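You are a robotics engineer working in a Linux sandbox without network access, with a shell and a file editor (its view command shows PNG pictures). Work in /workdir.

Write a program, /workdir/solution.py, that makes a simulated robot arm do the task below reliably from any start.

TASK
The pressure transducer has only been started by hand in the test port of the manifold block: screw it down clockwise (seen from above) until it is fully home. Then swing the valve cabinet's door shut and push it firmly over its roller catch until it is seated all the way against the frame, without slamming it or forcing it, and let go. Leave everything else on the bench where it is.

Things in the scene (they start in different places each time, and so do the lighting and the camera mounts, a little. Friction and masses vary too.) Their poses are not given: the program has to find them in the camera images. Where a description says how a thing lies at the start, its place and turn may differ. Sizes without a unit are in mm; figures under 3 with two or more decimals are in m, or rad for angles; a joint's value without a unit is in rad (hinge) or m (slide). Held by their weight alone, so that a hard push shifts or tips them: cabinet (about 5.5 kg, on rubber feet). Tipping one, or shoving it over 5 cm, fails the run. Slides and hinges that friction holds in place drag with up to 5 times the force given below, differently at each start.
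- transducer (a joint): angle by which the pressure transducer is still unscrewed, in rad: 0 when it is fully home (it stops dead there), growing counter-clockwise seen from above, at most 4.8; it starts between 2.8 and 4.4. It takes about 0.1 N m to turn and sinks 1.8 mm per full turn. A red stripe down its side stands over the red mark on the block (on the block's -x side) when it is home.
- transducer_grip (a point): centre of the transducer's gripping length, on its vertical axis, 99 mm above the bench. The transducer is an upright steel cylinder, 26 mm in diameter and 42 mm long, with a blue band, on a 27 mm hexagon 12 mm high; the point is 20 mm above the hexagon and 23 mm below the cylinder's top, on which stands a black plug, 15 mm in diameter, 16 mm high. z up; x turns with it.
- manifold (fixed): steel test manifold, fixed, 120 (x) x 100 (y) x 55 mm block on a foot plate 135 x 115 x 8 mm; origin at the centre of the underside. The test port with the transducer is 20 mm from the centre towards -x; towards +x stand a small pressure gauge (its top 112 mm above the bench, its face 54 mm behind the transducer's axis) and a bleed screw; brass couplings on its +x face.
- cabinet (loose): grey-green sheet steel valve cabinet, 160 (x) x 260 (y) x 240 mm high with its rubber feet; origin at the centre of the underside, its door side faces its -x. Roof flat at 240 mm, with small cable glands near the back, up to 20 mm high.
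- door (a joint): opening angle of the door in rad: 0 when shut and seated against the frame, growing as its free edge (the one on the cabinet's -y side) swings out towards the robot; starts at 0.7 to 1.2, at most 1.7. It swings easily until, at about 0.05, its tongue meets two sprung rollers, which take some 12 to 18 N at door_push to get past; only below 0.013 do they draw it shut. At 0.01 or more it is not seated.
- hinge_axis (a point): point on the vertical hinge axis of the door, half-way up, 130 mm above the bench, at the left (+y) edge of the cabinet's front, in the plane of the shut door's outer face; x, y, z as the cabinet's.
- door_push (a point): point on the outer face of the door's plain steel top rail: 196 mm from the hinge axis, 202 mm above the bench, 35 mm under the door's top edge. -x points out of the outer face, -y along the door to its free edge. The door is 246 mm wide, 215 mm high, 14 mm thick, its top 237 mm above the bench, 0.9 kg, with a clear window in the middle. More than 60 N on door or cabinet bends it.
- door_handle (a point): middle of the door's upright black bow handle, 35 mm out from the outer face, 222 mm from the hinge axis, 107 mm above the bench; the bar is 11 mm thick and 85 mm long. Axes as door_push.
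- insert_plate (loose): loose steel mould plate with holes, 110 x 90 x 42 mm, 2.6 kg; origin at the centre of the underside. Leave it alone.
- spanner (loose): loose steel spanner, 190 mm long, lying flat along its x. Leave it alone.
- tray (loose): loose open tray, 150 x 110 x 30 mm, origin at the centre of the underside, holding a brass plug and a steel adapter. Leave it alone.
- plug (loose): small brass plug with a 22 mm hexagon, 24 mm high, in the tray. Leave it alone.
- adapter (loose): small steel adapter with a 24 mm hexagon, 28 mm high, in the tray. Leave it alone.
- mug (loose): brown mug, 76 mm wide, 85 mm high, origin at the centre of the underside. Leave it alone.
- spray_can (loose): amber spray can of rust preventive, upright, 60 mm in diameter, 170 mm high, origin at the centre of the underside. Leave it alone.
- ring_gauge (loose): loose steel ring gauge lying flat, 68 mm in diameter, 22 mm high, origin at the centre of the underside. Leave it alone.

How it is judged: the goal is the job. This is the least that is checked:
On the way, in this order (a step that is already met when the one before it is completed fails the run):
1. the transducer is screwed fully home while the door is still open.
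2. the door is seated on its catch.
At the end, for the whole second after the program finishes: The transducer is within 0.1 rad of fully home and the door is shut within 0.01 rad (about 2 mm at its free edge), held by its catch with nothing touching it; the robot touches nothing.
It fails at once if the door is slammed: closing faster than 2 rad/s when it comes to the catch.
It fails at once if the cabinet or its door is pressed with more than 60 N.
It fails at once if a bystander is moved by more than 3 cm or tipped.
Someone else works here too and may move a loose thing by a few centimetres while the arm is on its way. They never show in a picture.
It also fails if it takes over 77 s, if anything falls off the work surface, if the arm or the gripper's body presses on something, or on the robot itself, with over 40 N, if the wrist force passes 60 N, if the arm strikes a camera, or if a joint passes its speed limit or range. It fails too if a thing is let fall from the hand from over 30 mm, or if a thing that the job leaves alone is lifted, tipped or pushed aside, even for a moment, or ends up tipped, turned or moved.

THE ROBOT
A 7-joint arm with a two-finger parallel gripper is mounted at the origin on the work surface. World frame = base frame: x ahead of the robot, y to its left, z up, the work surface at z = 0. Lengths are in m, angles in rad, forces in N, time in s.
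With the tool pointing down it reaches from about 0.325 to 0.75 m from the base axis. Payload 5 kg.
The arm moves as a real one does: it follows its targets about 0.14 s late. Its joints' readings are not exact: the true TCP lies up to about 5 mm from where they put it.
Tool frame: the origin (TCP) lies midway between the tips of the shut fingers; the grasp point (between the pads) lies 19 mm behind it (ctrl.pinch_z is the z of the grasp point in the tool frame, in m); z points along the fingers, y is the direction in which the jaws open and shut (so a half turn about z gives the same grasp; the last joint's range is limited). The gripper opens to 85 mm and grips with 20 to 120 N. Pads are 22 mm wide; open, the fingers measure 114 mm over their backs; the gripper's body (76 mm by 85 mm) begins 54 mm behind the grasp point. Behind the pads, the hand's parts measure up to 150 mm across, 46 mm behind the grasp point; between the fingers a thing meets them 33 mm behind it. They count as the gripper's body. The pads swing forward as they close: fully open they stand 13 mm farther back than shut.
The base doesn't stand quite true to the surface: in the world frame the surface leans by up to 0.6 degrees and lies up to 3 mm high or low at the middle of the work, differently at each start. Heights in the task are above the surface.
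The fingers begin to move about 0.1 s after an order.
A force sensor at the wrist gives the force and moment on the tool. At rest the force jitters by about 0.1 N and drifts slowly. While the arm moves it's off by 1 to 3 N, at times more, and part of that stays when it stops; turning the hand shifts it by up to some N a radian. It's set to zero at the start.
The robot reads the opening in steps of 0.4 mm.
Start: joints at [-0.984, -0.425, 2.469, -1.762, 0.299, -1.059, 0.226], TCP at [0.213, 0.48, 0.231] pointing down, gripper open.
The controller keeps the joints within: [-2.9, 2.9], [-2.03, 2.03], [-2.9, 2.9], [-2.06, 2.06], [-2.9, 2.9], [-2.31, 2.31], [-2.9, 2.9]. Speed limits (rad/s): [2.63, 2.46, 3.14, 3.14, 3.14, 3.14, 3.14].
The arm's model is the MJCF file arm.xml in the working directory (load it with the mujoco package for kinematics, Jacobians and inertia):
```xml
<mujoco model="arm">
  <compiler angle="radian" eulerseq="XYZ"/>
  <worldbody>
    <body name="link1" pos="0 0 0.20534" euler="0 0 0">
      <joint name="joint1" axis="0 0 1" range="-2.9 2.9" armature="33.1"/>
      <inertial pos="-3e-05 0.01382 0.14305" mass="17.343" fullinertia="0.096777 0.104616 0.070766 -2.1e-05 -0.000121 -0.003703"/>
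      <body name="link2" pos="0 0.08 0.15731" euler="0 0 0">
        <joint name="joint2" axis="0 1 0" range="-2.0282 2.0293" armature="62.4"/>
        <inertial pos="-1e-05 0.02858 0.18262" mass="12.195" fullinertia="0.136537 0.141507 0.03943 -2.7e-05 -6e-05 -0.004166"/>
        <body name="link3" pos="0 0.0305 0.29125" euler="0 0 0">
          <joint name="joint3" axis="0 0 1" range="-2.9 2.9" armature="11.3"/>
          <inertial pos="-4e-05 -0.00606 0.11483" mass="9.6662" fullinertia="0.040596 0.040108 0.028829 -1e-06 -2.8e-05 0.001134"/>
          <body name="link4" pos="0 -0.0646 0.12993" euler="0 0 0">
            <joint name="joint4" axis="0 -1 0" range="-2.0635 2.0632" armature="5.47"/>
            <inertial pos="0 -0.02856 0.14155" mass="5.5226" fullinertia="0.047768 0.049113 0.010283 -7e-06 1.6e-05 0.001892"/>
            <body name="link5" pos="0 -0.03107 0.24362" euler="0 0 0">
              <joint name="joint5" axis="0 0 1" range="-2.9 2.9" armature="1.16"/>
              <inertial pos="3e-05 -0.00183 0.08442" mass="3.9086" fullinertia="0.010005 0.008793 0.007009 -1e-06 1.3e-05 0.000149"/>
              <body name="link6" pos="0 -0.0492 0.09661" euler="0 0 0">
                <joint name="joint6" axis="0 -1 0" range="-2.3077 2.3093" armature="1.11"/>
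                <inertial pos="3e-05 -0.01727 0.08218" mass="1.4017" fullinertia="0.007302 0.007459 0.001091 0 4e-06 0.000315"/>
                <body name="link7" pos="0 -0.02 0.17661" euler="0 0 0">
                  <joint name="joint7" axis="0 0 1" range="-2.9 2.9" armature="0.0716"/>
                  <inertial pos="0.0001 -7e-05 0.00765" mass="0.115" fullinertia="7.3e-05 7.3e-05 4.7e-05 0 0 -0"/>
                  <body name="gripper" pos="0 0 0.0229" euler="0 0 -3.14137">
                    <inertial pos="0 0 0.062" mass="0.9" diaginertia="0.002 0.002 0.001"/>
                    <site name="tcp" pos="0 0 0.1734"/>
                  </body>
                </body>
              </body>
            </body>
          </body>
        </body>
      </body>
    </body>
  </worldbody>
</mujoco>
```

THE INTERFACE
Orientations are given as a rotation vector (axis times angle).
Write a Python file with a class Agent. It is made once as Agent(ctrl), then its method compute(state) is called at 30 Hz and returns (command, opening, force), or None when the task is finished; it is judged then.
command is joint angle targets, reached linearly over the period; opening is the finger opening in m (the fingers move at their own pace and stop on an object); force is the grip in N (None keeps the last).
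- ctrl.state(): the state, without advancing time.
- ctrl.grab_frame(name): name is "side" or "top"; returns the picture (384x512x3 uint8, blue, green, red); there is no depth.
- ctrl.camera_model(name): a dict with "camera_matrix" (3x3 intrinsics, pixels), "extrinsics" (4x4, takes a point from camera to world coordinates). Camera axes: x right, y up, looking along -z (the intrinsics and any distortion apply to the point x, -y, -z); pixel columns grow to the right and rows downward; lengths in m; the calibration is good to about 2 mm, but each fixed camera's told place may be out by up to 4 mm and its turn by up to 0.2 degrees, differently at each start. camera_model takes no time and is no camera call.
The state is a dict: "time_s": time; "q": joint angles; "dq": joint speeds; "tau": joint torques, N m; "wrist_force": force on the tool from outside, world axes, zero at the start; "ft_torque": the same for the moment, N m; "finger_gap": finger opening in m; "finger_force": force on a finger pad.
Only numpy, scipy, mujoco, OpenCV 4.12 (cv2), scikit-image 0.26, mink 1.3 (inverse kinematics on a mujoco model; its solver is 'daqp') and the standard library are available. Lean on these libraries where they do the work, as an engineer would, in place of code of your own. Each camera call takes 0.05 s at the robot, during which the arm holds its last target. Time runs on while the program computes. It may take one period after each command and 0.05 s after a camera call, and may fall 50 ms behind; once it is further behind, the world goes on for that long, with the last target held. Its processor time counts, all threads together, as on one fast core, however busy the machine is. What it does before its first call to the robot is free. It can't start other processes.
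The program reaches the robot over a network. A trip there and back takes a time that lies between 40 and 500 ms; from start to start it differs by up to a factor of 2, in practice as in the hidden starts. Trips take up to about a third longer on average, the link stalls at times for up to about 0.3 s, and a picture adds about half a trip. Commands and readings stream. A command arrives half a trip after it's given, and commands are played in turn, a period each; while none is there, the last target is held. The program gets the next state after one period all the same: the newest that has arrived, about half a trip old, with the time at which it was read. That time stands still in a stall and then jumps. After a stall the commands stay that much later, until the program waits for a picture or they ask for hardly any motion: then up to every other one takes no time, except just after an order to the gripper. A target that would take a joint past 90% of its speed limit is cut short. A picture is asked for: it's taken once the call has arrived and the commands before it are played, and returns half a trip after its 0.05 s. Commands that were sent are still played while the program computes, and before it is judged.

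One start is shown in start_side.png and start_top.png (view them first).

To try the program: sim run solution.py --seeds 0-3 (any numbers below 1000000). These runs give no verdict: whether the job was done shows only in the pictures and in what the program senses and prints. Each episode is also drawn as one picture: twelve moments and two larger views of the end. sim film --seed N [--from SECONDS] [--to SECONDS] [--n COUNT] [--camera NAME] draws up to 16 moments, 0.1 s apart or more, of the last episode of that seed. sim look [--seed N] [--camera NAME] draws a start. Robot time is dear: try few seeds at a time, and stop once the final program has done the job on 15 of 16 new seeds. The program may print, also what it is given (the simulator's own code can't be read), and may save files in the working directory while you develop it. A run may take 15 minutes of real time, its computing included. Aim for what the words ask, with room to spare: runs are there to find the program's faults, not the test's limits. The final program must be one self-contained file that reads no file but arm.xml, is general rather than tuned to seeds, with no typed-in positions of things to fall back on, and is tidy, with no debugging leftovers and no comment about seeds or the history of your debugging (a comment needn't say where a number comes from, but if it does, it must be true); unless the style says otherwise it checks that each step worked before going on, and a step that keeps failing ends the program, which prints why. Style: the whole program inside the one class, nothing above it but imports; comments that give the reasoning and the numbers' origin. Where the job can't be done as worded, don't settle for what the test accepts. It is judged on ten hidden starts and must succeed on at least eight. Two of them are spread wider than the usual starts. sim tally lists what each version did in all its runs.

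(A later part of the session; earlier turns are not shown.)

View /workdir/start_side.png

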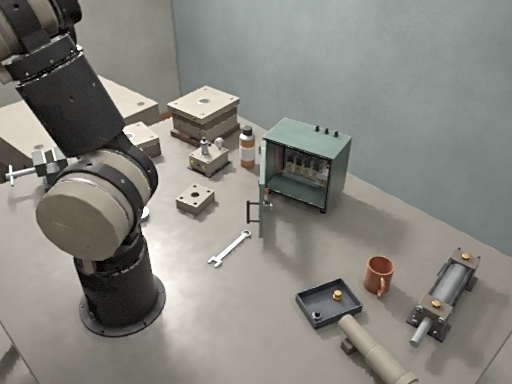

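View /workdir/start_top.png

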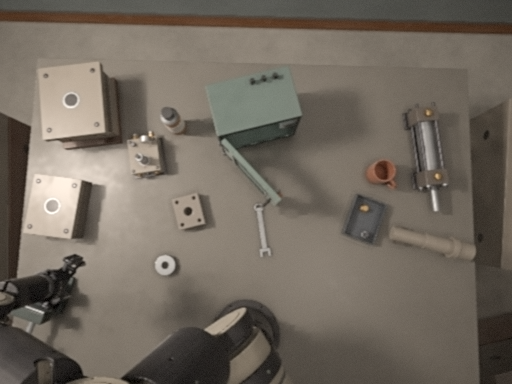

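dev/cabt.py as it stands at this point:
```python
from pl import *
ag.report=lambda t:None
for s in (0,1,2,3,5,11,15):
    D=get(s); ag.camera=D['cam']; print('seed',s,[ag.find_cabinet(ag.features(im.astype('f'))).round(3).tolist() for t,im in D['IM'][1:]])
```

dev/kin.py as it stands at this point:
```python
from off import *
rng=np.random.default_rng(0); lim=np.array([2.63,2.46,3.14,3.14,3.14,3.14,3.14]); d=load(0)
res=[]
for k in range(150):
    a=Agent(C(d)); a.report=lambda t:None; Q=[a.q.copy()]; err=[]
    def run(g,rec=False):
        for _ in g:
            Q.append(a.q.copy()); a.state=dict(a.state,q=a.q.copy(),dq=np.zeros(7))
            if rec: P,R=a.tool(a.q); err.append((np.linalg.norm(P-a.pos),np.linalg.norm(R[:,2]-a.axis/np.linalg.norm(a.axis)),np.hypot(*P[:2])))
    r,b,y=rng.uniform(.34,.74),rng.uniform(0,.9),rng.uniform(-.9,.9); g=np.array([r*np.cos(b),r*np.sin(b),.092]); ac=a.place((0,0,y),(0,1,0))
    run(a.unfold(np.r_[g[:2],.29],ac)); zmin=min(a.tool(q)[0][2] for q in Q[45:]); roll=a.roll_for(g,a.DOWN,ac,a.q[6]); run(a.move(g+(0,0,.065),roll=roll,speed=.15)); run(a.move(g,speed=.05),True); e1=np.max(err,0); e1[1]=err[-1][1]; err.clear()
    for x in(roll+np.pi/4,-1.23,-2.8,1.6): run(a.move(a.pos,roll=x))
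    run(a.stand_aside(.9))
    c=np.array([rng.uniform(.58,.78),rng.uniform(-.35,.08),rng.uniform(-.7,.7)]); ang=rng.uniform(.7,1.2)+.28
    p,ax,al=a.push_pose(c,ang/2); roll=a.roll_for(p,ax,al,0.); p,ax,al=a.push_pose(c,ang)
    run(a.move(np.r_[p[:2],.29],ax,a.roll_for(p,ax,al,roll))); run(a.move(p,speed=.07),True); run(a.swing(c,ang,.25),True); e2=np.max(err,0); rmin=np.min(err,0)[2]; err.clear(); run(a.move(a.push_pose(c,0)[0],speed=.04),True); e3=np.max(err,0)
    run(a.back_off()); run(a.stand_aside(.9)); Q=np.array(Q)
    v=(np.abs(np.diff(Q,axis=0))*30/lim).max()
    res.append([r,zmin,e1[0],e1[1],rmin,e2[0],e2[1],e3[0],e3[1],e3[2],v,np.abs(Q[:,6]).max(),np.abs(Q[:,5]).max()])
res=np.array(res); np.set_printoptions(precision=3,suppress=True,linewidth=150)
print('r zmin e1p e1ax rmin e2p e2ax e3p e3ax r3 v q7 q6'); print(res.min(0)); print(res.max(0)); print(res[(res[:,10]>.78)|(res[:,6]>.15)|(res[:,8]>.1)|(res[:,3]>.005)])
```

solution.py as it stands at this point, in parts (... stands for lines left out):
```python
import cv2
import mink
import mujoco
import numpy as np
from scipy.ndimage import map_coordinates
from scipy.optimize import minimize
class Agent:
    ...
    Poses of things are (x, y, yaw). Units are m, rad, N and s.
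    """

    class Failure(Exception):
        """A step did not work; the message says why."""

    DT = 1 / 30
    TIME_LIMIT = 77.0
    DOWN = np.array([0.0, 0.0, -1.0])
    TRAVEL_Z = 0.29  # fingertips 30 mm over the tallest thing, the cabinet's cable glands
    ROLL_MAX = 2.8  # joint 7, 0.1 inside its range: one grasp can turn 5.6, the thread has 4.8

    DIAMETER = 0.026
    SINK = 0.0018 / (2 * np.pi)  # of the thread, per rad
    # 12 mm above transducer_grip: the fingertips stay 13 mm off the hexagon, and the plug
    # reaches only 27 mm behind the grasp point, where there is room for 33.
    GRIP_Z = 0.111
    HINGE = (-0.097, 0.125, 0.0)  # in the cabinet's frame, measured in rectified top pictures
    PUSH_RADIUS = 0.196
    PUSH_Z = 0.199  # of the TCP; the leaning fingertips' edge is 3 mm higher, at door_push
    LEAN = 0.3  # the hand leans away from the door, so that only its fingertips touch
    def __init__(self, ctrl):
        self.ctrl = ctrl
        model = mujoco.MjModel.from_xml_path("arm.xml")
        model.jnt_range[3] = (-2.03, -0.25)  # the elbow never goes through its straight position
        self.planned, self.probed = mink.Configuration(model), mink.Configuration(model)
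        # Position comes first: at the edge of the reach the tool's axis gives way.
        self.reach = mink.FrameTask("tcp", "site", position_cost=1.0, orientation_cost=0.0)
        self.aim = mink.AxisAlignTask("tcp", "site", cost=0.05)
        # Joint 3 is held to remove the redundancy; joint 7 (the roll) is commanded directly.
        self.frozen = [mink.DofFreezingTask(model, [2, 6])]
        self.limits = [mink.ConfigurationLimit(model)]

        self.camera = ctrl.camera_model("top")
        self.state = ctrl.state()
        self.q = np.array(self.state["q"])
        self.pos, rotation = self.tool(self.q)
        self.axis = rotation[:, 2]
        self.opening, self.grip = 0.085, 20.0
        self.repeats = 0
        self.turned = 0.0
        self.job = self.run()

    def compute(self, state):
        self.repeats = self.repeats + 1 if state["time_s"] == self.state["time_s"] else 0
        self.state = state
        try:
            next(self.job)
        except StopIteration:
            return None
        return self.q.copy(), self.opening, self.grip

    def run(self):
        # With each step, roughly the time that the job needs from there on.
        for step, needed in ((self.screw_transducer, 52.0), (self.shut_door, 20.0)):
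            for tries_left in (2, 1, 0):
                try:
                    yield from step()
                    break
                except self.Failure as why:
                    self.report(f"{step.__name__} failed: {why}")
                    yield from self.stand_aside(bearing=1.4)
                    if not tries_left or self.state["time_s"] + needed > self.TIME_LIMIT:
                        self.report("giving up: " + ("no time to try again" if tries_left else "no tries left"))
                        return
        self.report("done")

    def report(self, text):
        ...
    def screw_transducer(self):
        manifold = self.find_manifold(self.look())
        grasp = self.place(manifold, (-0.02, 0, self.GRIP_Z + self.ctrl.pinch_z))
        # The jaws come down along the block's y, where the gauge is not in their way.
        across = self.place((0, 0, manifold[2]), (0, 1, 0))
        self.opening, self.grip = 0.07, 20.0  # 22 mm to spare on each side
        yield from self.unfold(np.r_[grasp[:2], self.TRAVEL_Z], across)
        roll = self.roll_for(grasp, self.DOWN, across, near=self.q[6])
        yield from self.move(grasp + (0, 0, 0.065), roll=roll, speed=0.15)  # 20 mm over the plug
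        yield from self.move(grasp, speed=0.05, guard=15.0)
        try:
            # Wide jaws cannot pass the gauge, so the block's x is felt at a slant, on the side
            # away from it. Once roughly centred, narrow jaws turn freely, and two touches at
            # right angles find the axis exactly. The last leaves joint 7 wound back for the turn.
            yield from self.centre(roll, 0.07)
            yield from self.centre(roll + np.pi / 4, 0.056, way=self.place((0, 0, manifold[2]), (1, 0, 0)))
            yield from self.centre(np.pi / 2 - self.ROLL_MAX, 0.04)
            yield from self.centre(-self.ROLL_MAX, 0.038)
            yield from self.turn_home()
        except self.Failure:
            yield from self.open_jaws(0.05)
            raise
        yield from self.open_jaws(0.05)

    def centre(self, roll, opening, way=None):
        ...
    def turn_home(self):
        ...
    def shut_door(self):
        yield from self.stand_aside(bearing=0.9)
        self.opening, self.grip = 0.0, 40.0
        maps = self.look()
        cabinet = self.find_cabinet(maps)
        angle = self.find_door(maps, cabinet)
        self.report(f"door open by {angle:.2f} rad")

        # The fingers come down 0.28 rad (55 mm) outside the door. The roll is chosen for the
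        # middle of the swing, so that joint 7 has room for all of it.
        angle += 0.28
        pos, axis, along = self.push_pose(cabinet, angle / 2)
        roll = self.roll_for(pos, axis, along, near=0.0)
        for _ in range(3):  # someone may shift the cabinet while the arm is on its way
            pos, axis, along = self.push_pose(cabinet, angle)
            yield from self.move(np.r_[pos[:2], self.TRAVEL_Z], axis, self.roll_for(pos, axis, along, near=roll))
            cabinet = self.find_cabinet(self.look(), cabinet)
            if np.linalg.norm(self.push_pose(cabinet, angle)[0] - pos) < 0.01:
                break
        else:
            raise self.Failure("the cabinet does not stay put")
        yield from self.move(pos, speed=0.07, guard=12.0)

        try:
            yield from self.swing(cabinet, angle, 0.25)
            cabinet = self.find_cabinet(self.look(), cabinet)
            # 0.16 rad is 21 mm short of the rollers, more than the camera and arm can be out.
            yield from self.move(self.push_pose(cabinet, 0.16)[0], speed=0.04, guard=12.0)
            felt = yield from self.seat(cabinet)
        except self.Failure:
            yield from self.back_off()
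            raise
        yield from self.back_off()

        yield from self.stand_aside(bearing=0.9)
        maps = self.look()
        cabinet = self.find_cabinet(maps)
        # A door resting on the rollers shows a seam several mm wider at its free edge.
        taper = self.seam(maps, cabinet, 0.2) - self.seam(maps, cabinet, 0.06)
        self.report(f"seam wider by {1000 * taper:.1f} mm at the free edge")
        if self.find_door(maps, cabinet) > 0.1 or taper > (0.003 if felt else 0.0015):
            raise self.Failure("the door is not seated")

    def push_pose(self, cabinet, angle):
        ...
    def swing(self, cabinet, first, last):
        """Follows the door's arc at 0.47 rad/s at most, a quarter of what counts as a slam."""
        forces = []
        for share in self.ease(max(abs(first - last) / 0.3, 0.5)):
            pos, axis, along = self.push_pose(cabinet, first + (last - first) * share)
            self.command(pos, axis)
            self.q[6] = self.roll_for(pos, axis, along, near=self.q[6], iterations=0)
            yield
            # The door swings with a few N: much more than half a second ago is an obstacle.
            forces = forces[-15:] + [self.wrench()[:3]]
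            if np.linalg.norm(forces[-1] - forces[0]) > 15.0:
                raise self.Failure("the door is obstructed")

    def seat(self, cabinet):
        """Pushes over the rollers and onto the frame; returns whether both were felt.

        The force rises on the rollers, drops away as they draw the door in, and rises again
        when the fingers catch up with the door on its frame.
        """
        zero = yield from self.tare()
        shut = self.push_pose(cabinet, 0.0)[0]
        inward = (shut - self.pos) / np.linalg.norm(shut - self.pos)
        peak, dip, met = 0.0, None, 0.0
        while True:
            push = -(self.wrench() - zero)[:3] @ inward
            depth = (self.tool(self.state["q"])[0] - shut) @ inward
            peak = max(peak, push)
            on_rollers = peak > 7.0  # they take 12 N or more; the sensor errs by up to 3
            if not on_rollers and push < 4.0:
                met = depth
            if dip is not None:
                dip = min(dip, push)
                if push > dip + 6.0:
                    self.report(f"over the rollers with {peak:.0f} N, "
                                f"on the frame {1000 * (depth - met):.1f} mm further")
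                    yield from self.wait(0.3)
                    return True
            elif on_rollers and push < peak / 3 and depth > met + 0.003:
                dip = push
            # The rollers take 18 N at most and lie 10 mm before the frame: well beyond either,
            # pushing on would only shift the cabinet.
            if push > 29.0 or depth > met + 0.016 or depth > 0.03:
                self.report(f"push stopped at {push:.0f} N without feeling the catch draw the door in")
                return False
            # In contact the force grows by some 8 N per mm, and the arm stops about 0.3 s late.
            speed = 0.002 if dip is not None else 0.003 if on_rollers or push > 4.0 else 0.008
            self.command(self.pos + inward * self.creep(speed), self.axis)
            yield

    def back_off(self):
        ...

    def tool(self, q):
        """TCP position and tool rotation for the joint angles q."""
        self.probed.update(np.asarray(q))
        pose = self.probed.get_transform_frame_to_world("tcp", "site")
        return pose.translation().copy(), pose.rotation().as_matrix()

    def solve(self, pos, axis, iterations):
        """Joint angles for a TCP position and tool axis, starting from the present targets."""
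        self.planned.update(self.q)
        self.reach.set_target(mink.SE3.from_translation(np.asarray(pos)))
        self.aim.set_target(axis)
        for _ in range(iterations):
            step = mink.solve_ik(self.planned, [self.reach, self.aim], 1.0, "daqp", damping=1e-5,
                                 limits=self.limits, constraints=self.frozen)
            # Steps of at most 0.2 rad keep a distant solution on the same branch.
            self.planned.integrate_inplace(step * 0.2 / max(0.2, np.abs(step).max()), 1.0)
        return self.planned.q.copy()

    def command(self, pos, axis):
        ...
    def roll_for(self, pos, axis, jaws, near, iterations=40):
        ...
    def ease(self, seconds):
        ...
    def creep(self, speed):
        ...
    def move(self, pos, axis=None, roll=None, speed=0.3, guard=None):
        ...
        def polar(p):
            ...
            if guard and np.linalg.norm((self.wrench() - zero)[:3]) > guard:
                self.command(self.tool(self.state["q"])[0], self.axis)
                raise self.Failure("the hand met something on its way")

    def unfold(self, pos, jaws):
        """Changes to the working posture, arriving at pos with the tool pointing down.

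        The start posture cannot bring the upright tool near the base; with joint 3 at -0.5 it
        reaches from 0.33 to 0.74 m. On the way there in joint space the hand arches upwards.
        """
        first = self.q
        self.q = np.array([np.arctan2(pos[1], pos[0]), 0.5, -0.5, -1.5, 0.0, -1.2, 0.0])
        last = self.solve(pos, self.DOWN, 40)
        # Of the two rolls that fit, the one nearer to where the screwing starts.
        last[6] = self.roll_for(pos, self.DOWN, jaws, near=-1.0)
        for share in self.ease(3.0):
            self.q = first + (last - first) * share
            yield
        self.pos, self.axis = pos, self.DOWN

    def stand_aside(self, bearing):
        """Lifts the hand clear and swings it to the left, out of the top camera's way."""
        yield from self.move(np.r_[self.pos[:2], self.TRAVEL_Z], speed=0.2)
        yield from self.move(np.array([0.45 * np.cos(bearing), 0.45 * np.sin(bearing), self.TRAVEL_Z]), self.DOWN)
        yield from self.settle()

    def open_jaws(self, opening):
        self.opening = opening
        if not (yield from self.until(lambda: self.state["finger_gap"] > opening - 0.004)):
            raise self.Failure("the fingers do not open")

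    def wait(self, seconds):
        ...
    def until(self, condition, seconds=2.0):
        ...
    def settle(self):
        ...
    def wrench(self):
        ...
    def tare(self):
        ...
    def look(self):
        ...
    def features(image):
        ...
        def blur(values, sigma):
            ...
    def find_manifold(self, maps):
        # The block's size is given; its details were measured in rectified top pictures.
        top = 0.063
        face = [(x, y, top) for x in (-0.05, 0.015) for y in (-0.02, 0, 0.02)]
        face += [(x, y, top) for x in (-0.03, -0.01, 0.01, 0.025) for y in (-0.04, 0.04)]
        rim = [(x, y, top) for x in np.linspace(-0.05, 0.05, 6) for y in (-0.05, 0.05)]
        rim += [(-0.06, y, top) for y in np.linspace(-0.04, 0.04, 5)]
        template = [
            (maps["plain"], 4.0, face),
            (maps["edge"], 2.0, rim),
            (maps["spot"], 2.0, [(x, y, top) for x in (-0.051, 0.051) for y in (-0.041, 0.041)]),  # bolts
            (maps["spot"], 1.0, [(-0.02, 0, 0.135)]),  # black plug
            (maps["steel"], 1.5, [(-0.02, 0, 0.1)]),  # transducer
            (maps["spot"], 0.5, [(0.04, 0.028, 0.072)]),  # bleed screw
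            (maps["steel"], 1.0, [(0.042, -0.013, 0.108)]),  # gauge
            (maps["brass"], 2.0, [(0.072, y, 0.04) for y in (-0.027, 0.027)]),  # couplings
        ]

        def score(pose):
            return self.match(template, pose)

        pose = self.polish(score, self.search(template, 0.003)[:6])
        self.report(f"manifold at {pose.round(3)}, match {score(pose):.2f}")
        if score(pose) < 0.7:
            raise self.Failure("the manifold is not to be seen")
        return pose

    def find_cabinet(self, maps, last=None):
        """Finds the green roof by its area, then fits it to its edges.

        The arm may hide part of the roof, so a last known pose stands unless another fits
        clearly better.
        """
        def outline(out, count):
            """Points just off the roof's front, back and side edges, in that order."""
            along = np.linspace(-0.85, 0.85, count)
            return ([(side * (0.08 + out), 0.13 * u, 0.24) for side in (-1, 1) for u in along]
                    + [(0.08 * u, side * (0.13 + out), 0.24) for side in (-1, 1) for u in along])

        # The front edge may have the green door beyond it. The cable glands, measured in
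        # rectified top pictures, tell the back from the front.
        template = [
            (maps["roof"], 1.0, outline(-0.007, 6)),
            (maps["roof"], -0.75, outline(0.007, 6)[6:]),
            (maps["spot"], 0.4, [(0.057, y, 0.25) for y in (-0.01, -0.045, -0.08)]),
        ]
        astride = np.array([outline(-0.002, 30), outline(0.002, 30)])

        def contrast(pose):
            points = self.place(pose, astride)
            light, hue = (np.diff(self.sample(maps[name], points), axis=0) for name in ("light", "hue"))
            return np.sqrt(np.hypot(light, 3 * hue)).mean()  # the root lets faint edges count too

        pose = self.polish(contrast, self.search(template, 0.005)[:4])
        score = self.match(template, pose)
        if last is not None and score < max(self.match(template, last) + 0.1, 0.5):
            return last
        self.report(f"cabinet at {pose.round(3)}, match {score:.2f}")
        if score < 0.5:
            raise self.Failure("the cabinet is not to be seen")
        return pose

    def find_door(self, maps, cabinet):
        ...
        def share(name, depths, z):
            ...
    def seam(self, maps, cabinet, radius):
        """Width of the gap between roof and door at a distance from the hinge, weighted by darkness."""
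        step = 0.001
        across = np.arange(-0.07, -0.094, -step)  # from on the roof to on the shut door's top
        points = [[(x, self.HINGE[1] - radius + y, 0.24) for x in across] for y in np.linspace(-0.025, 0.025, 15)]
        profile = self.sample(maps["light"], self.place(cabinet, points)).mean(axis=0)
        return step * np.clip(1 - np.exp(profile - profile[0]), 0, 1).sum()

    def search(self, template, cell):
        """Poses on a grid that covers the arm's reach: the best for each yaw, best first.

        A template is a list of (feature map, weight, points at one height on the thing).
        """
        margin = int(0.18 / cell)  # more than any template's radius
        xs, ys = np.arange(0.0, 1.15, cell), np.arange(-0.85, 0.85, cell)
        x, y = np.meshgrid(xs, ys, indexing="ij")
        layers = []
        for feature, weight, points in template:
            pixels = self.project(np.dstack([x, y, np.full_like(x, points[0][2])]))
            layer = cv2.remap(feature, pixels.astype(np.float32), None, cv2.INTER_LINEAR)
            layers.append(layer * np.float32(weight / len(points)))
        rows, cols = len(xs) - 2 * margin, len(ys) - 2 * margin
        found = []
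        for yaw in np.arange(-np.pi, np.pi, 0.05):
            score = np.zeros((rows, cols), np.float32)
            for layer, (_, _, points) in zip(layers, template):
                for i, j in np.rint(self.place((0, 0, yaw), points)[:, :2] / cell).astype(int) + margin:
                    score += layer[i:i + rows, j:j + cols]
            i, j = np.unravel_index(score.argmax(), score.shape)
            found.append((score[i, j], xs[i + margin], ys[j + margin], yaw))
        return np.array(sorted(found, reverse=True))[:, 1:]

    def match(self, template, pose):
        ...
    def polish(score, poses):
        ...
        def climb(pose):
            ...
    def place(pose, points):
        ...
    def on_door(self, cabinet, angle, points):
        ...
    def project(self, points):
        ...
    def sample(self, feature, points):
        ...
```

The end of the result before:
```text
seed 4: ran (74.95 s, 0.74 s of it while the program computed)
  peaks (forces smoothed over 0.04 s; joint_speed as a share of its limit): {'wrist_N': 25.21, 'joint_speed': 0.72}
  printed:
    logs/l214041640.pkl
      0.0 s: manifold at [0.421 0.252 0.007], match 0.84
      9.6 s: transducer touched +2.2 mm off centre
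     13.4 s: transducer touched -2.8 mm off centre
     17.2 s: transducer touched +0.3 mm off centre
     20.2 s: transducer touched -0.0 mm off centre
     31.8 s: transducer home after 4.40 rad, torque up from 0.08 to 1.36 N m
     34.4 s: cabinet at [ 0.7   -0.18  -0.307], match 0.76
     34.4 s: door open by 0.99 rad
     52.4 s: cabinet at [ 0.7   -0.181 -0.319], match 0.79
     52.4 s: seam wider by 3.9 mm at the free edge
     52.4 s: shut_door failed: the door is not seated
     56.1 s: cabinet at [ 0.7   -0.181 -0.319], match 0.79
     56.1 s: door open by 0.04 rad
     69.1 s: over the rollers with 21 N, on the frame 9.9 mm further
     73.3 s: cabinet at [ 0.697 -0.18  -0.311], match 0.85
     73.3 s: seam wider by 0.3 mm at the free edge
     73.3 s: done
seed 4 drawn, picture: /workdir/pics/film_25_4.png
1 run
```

```bash
cd /workdir; python - <<'E'
s=open('solution.py').read()
def rep(a,b):
    global s
    assert s.count(a)==1,a
    s=s.replace(a,b)
def between(a,b,new):
    global s
    i=s.index(a); j=s.index(b,i); s=s[:i]+new+s[j:]
rep("self.search(template, 0.005)[:4]","self.search(template, 0.005, np.pi / 2)[:4]")
rep("self.search(template, 0.003)[:6]","self.search(template, 0.003, np.pi)[:6]")
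rep("def search(self, template, cell):","def search(self, template, cell, max_yaw):")
rep("np.arange(-np.pi, np.pi, 0.05)","np.arange(-max_yaw, max_yaw, 0.05)")
rep('''        # The front edge may have the green door beyond it. The cable glands, measured in
        # rectified top pictures, tell the back from the front.
''','''        # Nothing is asked of the space before the front edge, where the green door may be. The
        # cable glands were measured in rectified top pictures.
''')
rep("        pose = self.polish(contrast,","        # The door's side faces the robot, which rules out the same outline half a turn round.\n        pose = self.polish(contrast,")
rep("    TIME_LIMIT = 77.0\n","    DEADLINE = 75.0  # of the 77 s allowed, leaving time for commands under way\n")
rep('''        self.state = state
        try:''','''        self.state = state
        if state["time_s"] > self.DEADLINE:
            self.report("giving up: out of time")
            return None
        try:''')
between("        # With each step","        self.report(\"done\")",'''        # With each step: the bearing to retreat to after a failure (for the transducer, further
        # left than the start, which may have hidden it), and the least time then needed to finish.
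        for step, bearing, needed in ((self.screw_transducer, 1.4, 42.0), (self.shut_door, self.ASIDE, 14.0)):
            for tries_left in (2, 1, 0):
                try:
                    yield from step()
                    break
                except self.Failure as why:
                    self.report(f"{step.__name__} failed: {why}")
                    yield from self.stand_aside(bearing)
                    if not tries_left or self.state["time_s"] + needed > self.DEADLINE:
                        self.report("giving up: " + ("no time to try again" if tries_left else "no tries left"))
                        return
''')
s=s.replace("self.stand_aside(bearing=0.9)","self.stand_aside(self.ASIDE)")
rep("    ROLL_MAX =","    ASIDE = 0.9  # a bearing at which the arm hides neither cabinet nor door\n    ROLL_MAX =")
between("        yield from self.move(np.r_[self.pos[:2], self.TRAVEL_Z], speed=0.2)","    def open_jaws",'''        aside = np.array([0.45 * np.cos(bearing), 0.45 * np.sin(bearing), self.TRAVEL_Z])
        if np.linalg.norm(aside - self.pos) > 0.001:
            yield from self.move(np.r_[self.pos[:2], self.TRAVEL_Z], speed=0.2)
            yield from self.move(aside, self.DOWN)
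            yield from self.settle()

''')
rep("felt = yield from self.seat(cabinet)","yield from self.seat(cabinet)")
rep("taper > (0.003 if felt else 0.0015)","taper > 0.0015")
rep("# A door resting on the rollers shows a seam several mm wider at its free edge.","# Seated, the door leaves an even seam; on the rollers it measures 4 mm wider at the free edge.")
rep("Pushes over the rollers and onto the frame; returns whether both were felt.","Pushes the door over the rollers and onto the frame.")
rep("                    yield from self.wait(0.3)\n                    return True","                    yield from self.wait(0.3)\n                    return")
rep('draw the door in")\n                return False','draw the door in")\n                return')
rep("# pushing on would only shift the cabinet.","# pushing on would only shift the cabinet, and the picture afterwards has to decide.")
rep("# The rollers take 18 N at most and lie 10 mm before the frame: well beyond either,","# The rollers take about 20 N and lie 10 mm before the frame: well beyond either,")
open('solution.py','w').write(s)
k=open('dev/kin.py').read()
k=k.replace("Q=[a.q.copy()]; err=[]","Q=[a.q.copy()]; err=[]; N=[]").replace("Q.append(a.q.copy());","Q.append(a.q.copy()); N.append(g.gi_code.co_name);")
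k=k.replace("    res.append","    if v>.9:\n        i,j=np.unravel_index((np.abs(np.diff(Q,axis=0))/lim).argmax(),(len(Q)-1,7)); print(k,N[i],i,len(Q),j,c.round(2),round(ang,2)); print(Q[i-2:i+4].round(2))\n    res.append")
open('dev/kin.py','w').write(k)
E
python dev/cabt.py; python dev/kin.py
```

```text
seed 0 [[0.729, -0.092, -0.251], [0.729, -0.092, -0.253], [0.731, -0.092, -0.258]]
seed 1 [[0.674, -0.167, 0.12], [0.674, -0.166, 0.122], [0.674, -0.165, 0.12], [0.672, -0.166, 0.118]]
seed 2 [[0.67, -0.288, -0.398], [0.67, -0.288, -0.398], [0.67, -0.289, -0.401], [0.667, -0.288, -0.397]]
seed 3 [[0.63, -0.23, 0.065], [0.63, -0.23, 0.065], [0.63, -0.23, 0.071], [0.627, -0.23, 0.065]]
seed 5 [[0.721, -0.141, 0.203], [0.72, -0.141, 0.203], [0.721, -0.141, 0.195], [0.719, -0.142, 0.198]]
seed 11 [[0.699, -0.057, -0.226], [0.699, -0.057, -0.225], [0.699, -0.057, -0.229], [0.697, -0.057, -0.23]]
seed 15 [[0.73, 0.018, -0.028], [0.73, 0.018, -0.028], [0.73, 0.017, -0.031], [0.727, 0.018, -0.031]]
0 swing 472 710 6 [ 0.58 -0.    0.58] 1.28
[[ 0.52  0.29 -0.5  -2.03 -0.05 -0.88  0.77]
 [ 0.33  0.22 -0.5  -2.03  0.14 -0.85  0.45]
 [ 0.53  0.28 -0.5  -2.03 -0.06 -0.88  0.78]
 [ 0.32  0.21 -0.5  -2.03  0.14 -0.84  0.43]
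 [ 0.52  0.28 -0.5  -2.03 -0.06 -0.88  0.76]
 [ 0.32  0.21 -0.5  -2.03  0.14 -0.84  0.41]]
11 stand_aside 345 726 3 [ 0.73 -0.14  0.04] 1.37
[[ 0.98  1.12 -0.5  -0.25  0.46 -1.76  1.6 ]
 [ 0.98  1.12 -0.5  -0.25  0.46 -1.79  1.6 ]
 [ 1.    1.09 -0.5  -0.33  0.45 -1.76  1.6 ]
 [ 1.03  1.04 -0.5  -0.43  0.43 -1.72  1.6 ]
 [ 1.05  1.   -0.5  -0.52  0.42 -1.67  1.6 ]
 [ 1.08  0.96 -0.5  -0.6   0.41 -1.64  1.6 ]]
36 stand_aside 345 699 3 [ 0.66  0.03 -0.58] 1.33
[[ 0.85  1.12 -0.5  -0.25  0.46 -1.76  1.6 ]
 [ 0.86  1.12 -0.5  -0.25  0.46 -1.78  1.6 ]
 [ 0.87  1.1  -0.5  -0.3   0.45 -1.77  1.6 ]
 [ 0.91  1.06 -0.5  -0.4   0.44 -1.73  1.6 ]
 [ 0.94  1.02 -0.5  -0.49  0.42 -1.69  1.6 ]
 [ 0.97  0.98 -0.5  -0.57  0.41 -1.65  1.6 ]]
111 swing 503 766 6 [ 0.65 -0.34  0.6 ] 1.1
[[-0.56  0.73 -0.5  -1.35  0.57 -0.91  0.51]
 [-0.56  0.73 -0.5  -1.35  0.57 -0.91  0.51]
 [-0.56  0.73 -0.5  -1.35  0.57 -0.91  0.51]
 [-0.56  0.73 -0.5  -1.35  0.57 -0.91 -0.71]
 [-0.56  0.73 -0.5  -1.35  0.57 -0.91 -0.71]
 [-0.56  0.73 -0.5  -1.35  0.57 -0.91 -0.72]]
121 swing 502 723 6 [ 0.58 -0.06  0.37] 1.14
[[ 0.35  0.27 -0.5  -2.03  0.03 -0.83  0.57]
 [ 0.25  0.24 -0.5  -2.03  0.13 -0.81  0.39]
 [ 0.37  0.27 -0.5  -2.03  0.   -0.82  0.59]
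 [ 0.24  0.24 -0.5  -2.03  0.14 -0.8   0.36]
 [ 0.35  0.27 -0.5  -2.03  0.02 -0.81  0.54]
 [ 0.24  0.24 -0.5  -2.03  0.14 -0.79  0.33]]
r zmin e1p e1ax rmin e2p e2ax e3p e3ax r3 v q7 q6
[0.343 0.285 0.    0.    0.313 0.    0.    0.    0.    0.467 0.742 2.8   1.291]
[ 0.739  0.29   0.     0.     0.671  0.013  0.258  0.     0.094  0.824 11.702  2.8    1.97 ]
[[ 0.595  0.286  0.     0.     0.313  0.013  0.258  0.     0.     0.545  3.356  2.8    1.521]
 [ 0.738  0.29   0.     0.     0.44   0.     0.     0.     0.     0.662  0.943  2.8    1.789]
 [ 0.556  0.285  0.     0.     0.325  0.001  0.198  0.     0.     0.508  0.742  2.8    1.444]
 [ 0.738  0.29   0.     0.     0.481  0.     0.     0.     0.     0.536  0.939  2.8    1.783]
 [ 0.557  0.285  0.     0.     0.347  0.001  0.18   0.     0.     0.538  0.742  2.8    1.446]
 [ 0.734  0.29   0.     0.     0.356  0.001  0.159  0.     0.     0.558  0.75   2.8    1.793]
 [ 0.723  0.29   0.     0.     0.567  0.     0.     0.     0.     0.64   0.808  2.8    1.793]
 [ 0.708  0.29   0.     0.     0.329  0.001  0.196  0.     0.     0.529  0.743  2.8    1.792]
 [ 0.346  0.29   0.     0.     0.611  0.     0.     0.     0.     0.76  11.702  2.8    1.669]
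 [ 0.641  0.289  0.     0.     0.323  0.006  0.234  0.     0.     0.534  2.184  2.8    1.635]
 [ 0.727  0.29   0.     0.     0.38   0.     0.067  0.     0.     0.593  0.86   2.8    1.791]]
```

```bash
cd /workdir; python - <<'E'
s=open('solution.py').read()
def rep(a,b):
    global s
    assert s.count(a)==1,a
    s=s.replace(a,b)
def between(a,b,new):
    global s
    i=s.index(a); j=s.index(b,i); s=s[:i]+new+s[j:]
rep("        # Position comes first: at the edge of the reach the tool's axis gives way.\n","        # Position comes first: at the edge of the reach the tool's axis gives way, and the\n        # damping that grows with its error keeps the solution steady there.\n")
rep('cost=0.05)','cost=0.05, lm_damping=50.0)')
between("    def solve(","    def ease",'''    def solve(self, pos, axis, guess, iterations):
        """Joint angles near a guess for a TCP position and tool axis."""
        self.planned.update(np.asarray(guess))
        self.reach.set_target(mink.SE3.from_translation(np.asarray(pos)))
        self.aim.set_target(axis)
        for _ in range(iterations):
            step = mink.solve_ik(self.planned, [self.reach, self.aim], 1.0, "daqp", damping=1e-5,
                                 limits=self.limits, constraints=self.frozen)
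            # Steps of at most 0.2 rad keep a distant solution on the same branch.
            self.planned.integrate_inplace(step * 0.2 / max(0.2, np.abs(step).max()), 1.0)
        return self.planned.q.copy()

    def posture(self, pos, axis):
        """The working posture: elbow up and joint 3 at -0.5, which reaches from 0.33 to 0.74 m."""
        return self.solve(pos, axis, (np.arctan2(pos[1], pos[0]), 0.5, -0.5, -1.5, 0.0, -1.2, 0.0), 40)

    def command(self, pos, axis):
        self.q = self.solve(pos, axis, self.q, 4)
        self.pos, self.axis = np.array(pos), np.array(axis)

    def roll_for(self, q, jaws, near):
        """Joint 7 that, in posture q, lines the jaws up with a direction, within a quarter turn of near."""
        rotation = self.tool(q)[1]
        roll = q[6] + np.arctan2(-jaws @ rotation[:, 0], jaws @ rotation[:, 1])
        return near + (roll - near + np.pi / 2) % np.pi - np.pi / 2

''')
between('        The start posture cannot','        for share in self.ease(3.0)','''        The start posture cannot bring the upright tool near the base. Moving straight in joint
        space, the hand arches upwards, clear of the bench.
        """
        first, last = self.q, self.posture(pos, self.DOWN)
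        last[6] = self.roll_for(last, jaws, near=-1.0)  # towards where the screwing starts
''')
rep("self.roll_for(grasp, self.DOWN, across, near=self.q[6])","self.roll_for(self.posture(grasp, self.DOWN), across, near=self.q[6])")
rep("roll = self.roll_for(pos, axis, along, near=0.0)","roll = self.roll_for(self.posture(pos, axis), along, near=0.0)")
rep("            yield from self.move(np.r_[pos[:2], self.TRAVEL_Z], axis, self.roll_for(pos, axis, along, near=roll))","            roll = self.roll_for(self.posture(pos, axis), along, near=roll)\n            yield from self.move(np.r_[pos[:2], self.TRAVEL_Z], axis, roll)")
rep("self.roll_for(pos, axis, along, near=self.q[6], iterations=0)","self.roll_for(self.q, along, near=self.q[6])")
rep("            if np.linalg.norm(self.push_pose(cabinet, angle)[0] - pos) < 0.01:\n                break","            if np.array_equal(cabinet, before):\n                break")
rep("            cabinet = self.find_cabinet(self.look(), cabinet)\n            if np","            before, cabinet = cabinet, self.find_cabinet(self.look(), cabinet)\n            if np")
open('solution.py','w').write(s)
k=open('dev/kin.py').read()
k=k.replace("a.roll_for(g,a.DOWN,ac,","a.roll_for(a.posture(g,a.DOWN),ac,").replace("a.roll_for(p,ax,al,","a.roll_for(a.posture(p,ax),al,").replace("range(150)","range(250)")
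open('dev/kin.py','w').write(k)
E
python dev/kin.py
```

```text
0 swing 463 710 6 [ 0.58 -0.    0.58] 1.28
[[ 0.42  0.26 -0.5  -2.03  0.05 -0.88  0.47]
 [ 0.42  0.27 -0.5  -2.03  0.06 -0.88  0.47]
 [ 0.42  0.27 -0.5  -2.03  0.06 -0.88  0.47]
 [ 0.42  0.26 -0.5  -2.03  0.06 -0.88  0.6 ]
 [ 0.42  0.26 -0.5  -2.03  0.06 -0.88  0.6 ]
 [ 0.42  0.26 -0.5  -2.03  0.06 -0.88  0.6 ]]
11 stand_aside 345 726 3 [ 0.73 -0.14  0.04] 1.37
[[ 0.98  1.12 -0.5  -0.25  0.46 -1.76  1.6 ]
 [ 0.98  1.12 -0.5  -0.25  0.46 -1.79  1.6 ]
 [ 1.    1.09 -0.5  -0.33  0.45 -1.76  1.6 ]
 [ 1.03  1.04 -0.5  -0.43  0.43 -1.72  1.6 ]
 [ 1.05  1.   -0.5  -0.52  0.42 -1.67  1.6 ]
 [ 1.08  0.96 -0.5  -0.6   0.41 -1.64  1.6 ]]
36 stand_aside 345 699 3 [ 0.66  0.03 -0.58] 1.33
[[ 0.85  1.12 -0.5  -0.25  0.46 -1.76  1.6 ]
 [ 0.86  1.12 -0.5  -0.25  0.46 -1.78  1.6 ]
 [ 0.87  1.1  -0.5  -0.3   0.45 -1.77  1.6 ]
 [ 0.91  1.06 -0.5  -0.4   0.44 -1.73  1.6 ]
 [ 0.94  1.02 -0.5  -0.49  0.42 -1.69  1.6 ]
 [ 0.97  0.98 -0.5  -0.57  0.41 -1.65  1.6 ]]
50 move 91 785 3 [ 0.72 -0.29 -0.26] 1.34
[[ 0.3   1.06 -0.5  -0.4   0.43 -1.62 -0.05]
 [ 0.3   1.06 -0.5  -0.4   0.43 -1.62 -0.05]
 [ 0.3   1.06 -0.5  -0.4   0.43 -1.62 -0.05]
 [ 0.27  1.11 -0.5  -0.28  0.45 -1.71 -0.05]
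 [ 0.26  1.13 -0.5  -0.25  0.46 -1.73 -0.05]
 [ 0.26  1.13 -0.5  -0.25  0.46 -1.73 -0.05]]
96 move 92 705 3 [ 0.59 -0.06 -0.39] 1.27
[[ 0.21  1.03 -0.5  -0.47  0.41 -1.53 -2.37]
 [ 0.21  1.03 -0.5  -0.47  0.41 -1.53 -2.38]
 [ 0.19  1.07 -0.5  -0.38  0.43 -1.61 -2.38]
 [ 0.16  1.12 -0.5  -0.28  0.45 -1.68 -2.38]
 [ 0.15  1.13 -0.5  -0.25  0.46 -1.7  -2.38]
 [ 0.15  1.13 -0.5  -0.25  0.46 -1.7  -2.38]]
109 move 91 707 3 [0.6  0.04 0.38] 1.08
[[ 0.42  1.07 -0.5  -0.38  0.43 -1.64 -0.33]
 [ 0.42  1.07 -0.5  -0.37  0.43 -1.65 -0.33]
 [ 0.42  1.07 -0.5  -0.37  0.43 -1.65 -0.33]
 [ 0.38  1.12 -0.5  -0.25  0.46 -1.74 -0.33]
 [ 0.38  1.13 -0.5  -0.25  0.46 -1.74 -0.33]
 [ 0.38  1.13 -0.5  -0.25  0.46 -1.74 -0.33]]
121 swing 486 723 6 [ 0.58 -0.06  0.37] 1.14
[[ 0.35  0.27 -0.5  -2.03  0.05 -0.85  0.49]
 [ 0.35  0.27 -0.5  -2.03  0.05 -0.85  0.49]
 [ 0.35  0.27 -0.5  -2.03  0.05 -0.85  0.49]
 [ 0.35  0.27 -0.5  -2.03  0.06 -0.85  0.6 ]
 [ 0.34  0.27 -0.5  -2.03  0.06 -0.85  0.59]
 [ 0.34  0.27 -0.5  -2.03  0.06 -0.85  0.59]]
145 move 91 736 3 [ 0.77 -0.06  0.32] 1.26
[[ 0.29  1.07 -0.5  -0.38  0.43 -1.64 -2.3 ]
 [ 0.29  1.07 -0.5  -0.38  0.43 -1.64 -2.3 ]
 [ 0.29  1.07 -0.5  -0.38  0.43 -1.64 -2.31]
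 [ 0.26  1.12 -0.5  -0.25  0.46 -1.74 -2.31]
 [ 0.26  1.13 -0.5  -0.25  0.46 -1.74 -2.31]
 [ 0.26  1.13 -0.5  -0.25  0.46 -1.74 -2.31]]
151 move 92 782 3 [ 0.58 -0.25  0.52] 1.16
[[ 0.28  1.04 -0.5  -0.45  0.42 -1.56 -0.41]
 [ 0.28  1.04 -0.5  -0.45  0.42 -1.56 -0.41]
 [ 0.25  1.08 -0.5  -0.35  0.44 -1.64 -0.41]
 [ 0.22  1.13 -0.5  -0.25  0.45 -1.71 -0.41]
 [ 0.22  1.13 -0.5  -0.25  0.46 -1.71 -0.41]
 [ 0.22  1.13 -0.5  -0.25  0.46 -1.71 -0.42]]
152 move 91 697 3 [ 0.66  0.02 -0.06] 1.04
[[ 0.99  1.07 -0.5  -0.37  0.43 -1.64  0.27]
 [ 0.99  1.08 -0.5  -0.36  0.43 -1.64  0.27]
 [ 0.99  1.08 -0.5  -0.36  0.43 -1.64  0.27]
 [ 0.96  1.12 -0.5  -0.25  0.45 -1.72  0.27]
 [ 0.96  1.13 -0.5  -0.25  0.46 -1.72  0.27]
 [ 0.96  1.13 -0.5  -0.25  0.46 -1.72  0.27]]
162 move 91 728 3 [0.6  0.03 0.64] 1.0
[[ 0.16  1.07 -0.5  -0.36  0.44 -1.67 -0.2 ]
 [ 0.16  1.08 -0.5  -0.36  0.44 -1.67 -0.2 ]
 [ 0.16  1.08 -0.5  -0.36  0.44 -1.67 -0.2 ]
 [ 0.13  1.12 -0.5  -0.25  0.46 -1.75 -0.2 ]
 [ 0.13  1.13 -0.5  -0.25  0.46 -1.75 -0.2 ]
 [ 0.13  1.13 -0.5  -0.25  0.46 -1.75 -0.2 ]]
168 move 91 727 3 [ 0.71 -0.03 -0.63] 1.11
[[ 0.29  1.07 -0.5  -0.37  0.43 -1.66  0.55]
 [ 0.29  1.07 -0.5  -0.37  0.44 -1.66  0.55]
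 [ 0.29  1.07 -0.5  -0.37  0.44 -1.66  0.55]
 [ 0.26  1.12 -0.5  -0.25  0.46 -1.74  0.55]
 [ 0.26  1.13 -0.5  -0.25  0.46 -1.74  0.55]
 [ 0.26  1.13 -0.5  -0.25  0.46 -1.74  0.54]]
195 swing 451 717 6 [ 0.59 -0.03  0.41] 1.46
[[ 0.72  0.32 -0.5  -2.03 -0.04 -1.    1.21]
 [ 0.72  0.32 -0.5  -2.03 -0.04 -1.    1.21]
 [ 0.72  0.32 -0.5  -2.03 -0.04 -1.    1.21]
 [ 0.72  0.32 -0.5  -2.03 -0.04 -1.    1.32]
 [ 0.72  0.32 -0.5  -2.03 -0.04 -1.    1.32]
 [ 0.72  0.32 -0.5  -2.03 -0.04 -1.    1.32]]
199 swing 471 736 6 [ 0.6  -0.05  0.56] 1.43
[[ 0.39  0.27 -0.5  -2.03  0.02 -0.89  0.62]
 [ 0.38  0.28 -0.5  -2.03  0.03 -0.88  0.62]
 [ 0.38  0.28 -0.5  -2.03  0.03 -0.88  0.62]
 [ 0.38  0.28 -0.5  -2.03  0.03 -0.88  0.74]
 [ 0.38  0.28 -0.5  -2.03  0.03 -0.88  0.74]
 [ 0.38  0.28 -0.5  -2.03  0.03 -0.88  0.74]]
204 move 91 664 3 [ 0.59 -0.05 -0.55] 1.0
[[ 0.45  1.06 -0.5  -0.4   0.43 -1.61 -2.55]
 [ 0.46  1.06 -0.5  -0.4   0.43 -1.61 -2.55]
 [ 0.46  1.06 -0.5  -0.4   0.43 -1.61 -2.56]
 [ 0.42  1.11 -0.5  -0.28  0.45 -1.7  -2.56]
 [ 0.41  1.13 -0.5  -0.25  0.46 -1.73 -2.56]
 [ 0.41  1.13 -0.5  -0.25  0.46 -1.73 -2.56]]
222 move 91 785 3 [ 0.61 -0.25  0.32] 1.36
[[ 0.16  1.07 -0.5  -0.37  0.44 -1.66 -0.88]
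 [ 0.16  1.07 -0.5  -0.37  0.44 -1.66 -0.88]
 [ 0.16  1.07 -0.5  -0.37  0.44 -1.66 -0.88]
 [ 0.13  1.12 -0.5  -0.25  0.46 -1.75 -0.88]
 [ 0.13  1.13 -0.5  -0.25  0.46 -1.75 -0.88]
 [ 0.13  1.13 -0.5  -0.25  0.46 -1.75 -0.88]]
245 move 91 715 3 [ 0.73 -0.02  0.33] 1.31
[[ 0.65  1.05 -0.5  -0.43  0.42 -1.57 -2.05]
 [ 0.65  1.05 -0.5  -0.43  0.42 -1.57 -2.05]
 [ 0.65  1.05 -0.5  -0.43  0.42 -1.57 -2.05]
 [ 0.62  1.09 -0.5  -0.33  0.44 -1.64 -2.05]
 [ 0.6   1.13 -0.5  -0.25  0.46 -1.7  -2.05]
 [ 0.6   1.13 -0.5  -0.25  0.46 -1.7  -2.05]]
r zmin e1p e1ax rmin e2p e2ax e3p e3ax r3 v q7 q6
[0.341 0.285 0.    0.    0.276 0.    0.    0.    0.    0.46  0.742 2.8   1.291]
[0.739 0.29  0.    0.    0.685 0.002 0.273 0.001 0.156 0.838 1.27  2.8   1.971]
[[0.595 0.286 0.    0.    0.313 0.002 0.258 0.    0.    0.545 1.27  2.8   1.521]
 [0.738 0.29  0.    0.    0.44  0.    0.    0.    0.    0.662 0.943 2.8   1.789]
 [0.727 0.29  0.    0.    0.584 0.001 0.114 0.    0.    0.65  0.804 2.8   1.971]
 [0.556 0.285 0.    0.    0.325 0.001 0.198 0.    0.    0.508 0.742 2.8   1.444]
 [0.738 0.29  0.    0.    0.481 0.    0.    0.    0.    0.536 0.939 2.8   1.783]
 [0.557 0.285 0.    0.    0.347 0.001 0.18  0.    0.    0.538 0.742 2.8   1.446]
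 [0.709 0.29  0.    0.    0.48  0.    0.    0.    0.    0.683 1.18  2.8   1.794]
 [0.734 0.29  0.    0.    0.356 0.001 0.159 0.    0.    0.558 0.768 2.8   1.793]
 [0.72  0.29  0.    0.    0.355 0.    0.032 0.    0.    0.467 0.954 2.8   1.796]
 [0.723 0.29  0.    0.    0.567 0.    0.    0.    0.    0.64  0.864 2.8   1.793]
 [0.708 0.29  0.    0.    0.329 0.001 0.196 0.    0.    0.529 1.169 2.8   1.792]
 [0.641 0.289 0.    0.    0.323 0.001 0.234 0.    0.    0.534 1.021 2.8   1.635]
 [0.727 0.29  0.    0.    0.38  0.    0.067 0.    0.    0.593 0.86  2.8   1.791]
 [0.707 0.29  0.    0.    0.485 0.    0.    0.    0.    0.713 1.232 2.8   1.793]
 [0.717 0.29  0.    0.    0.462 0.    0.    0.    0.    0.639 0.94  2.8   1.789]
 [0.713 0.29  0.    0.    0.397 0.    0.    0.    0.    0.55  1.08  2.8   1.786]
 [0.703 0.29  0.    0.    0.386 0.    0.08  0.    0.    0.564 1.049 2.8   1.794]
 [0.705 0.29  0.    0.    0.52  0.    0.    0.    0.    0.581 1.104 2.8   1.797]
 [0.724 0.29  0.    0.    0.397 0.    0.    0.    0.    0.527 0.878 2.8   1.79 ]
 [0.689 0.29  0.    0.    0.276 0.002 0.273 0.    0.    0.535 1.055 2.8   1.794]
 [0.506 0.285 0.    0.    0.312 0.002 0.252 0.    0.    0.567 1.203 2.8   1.364]
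 [0.712 0.29  0.    0.    0.382 0.    0.    0.    0.    0.46  1.119 2.8   1.793]
 [0.468 0.285 0.    0.    0.303 0.001 0.191 0.    0.    0.544 0.747 2.8   1.313]
 [0.729 0.29  0.    0.    0.469 0.    0.    0.    0.    0.682 0.819 2.8   1.79 ]
 [0.723 0.29  0.    0.    0.424 0.    0.    0.    0.    0.572 0.891 2.8   1.788]
 [0.703 0.29  0.    0.    0.397 0.    0.064 0.    0.    0.637 1.098 2.8   1.793]
 [0.72  0.29  0.    0.    0.432 0.    0.    0.    0.    0.664 0.905 2.8   1.785]
 [0.68  0.29  0.    0.    0.685 0.001 0.107 0.001 0.156 0.838 0.742 2.8   1.773]]
```

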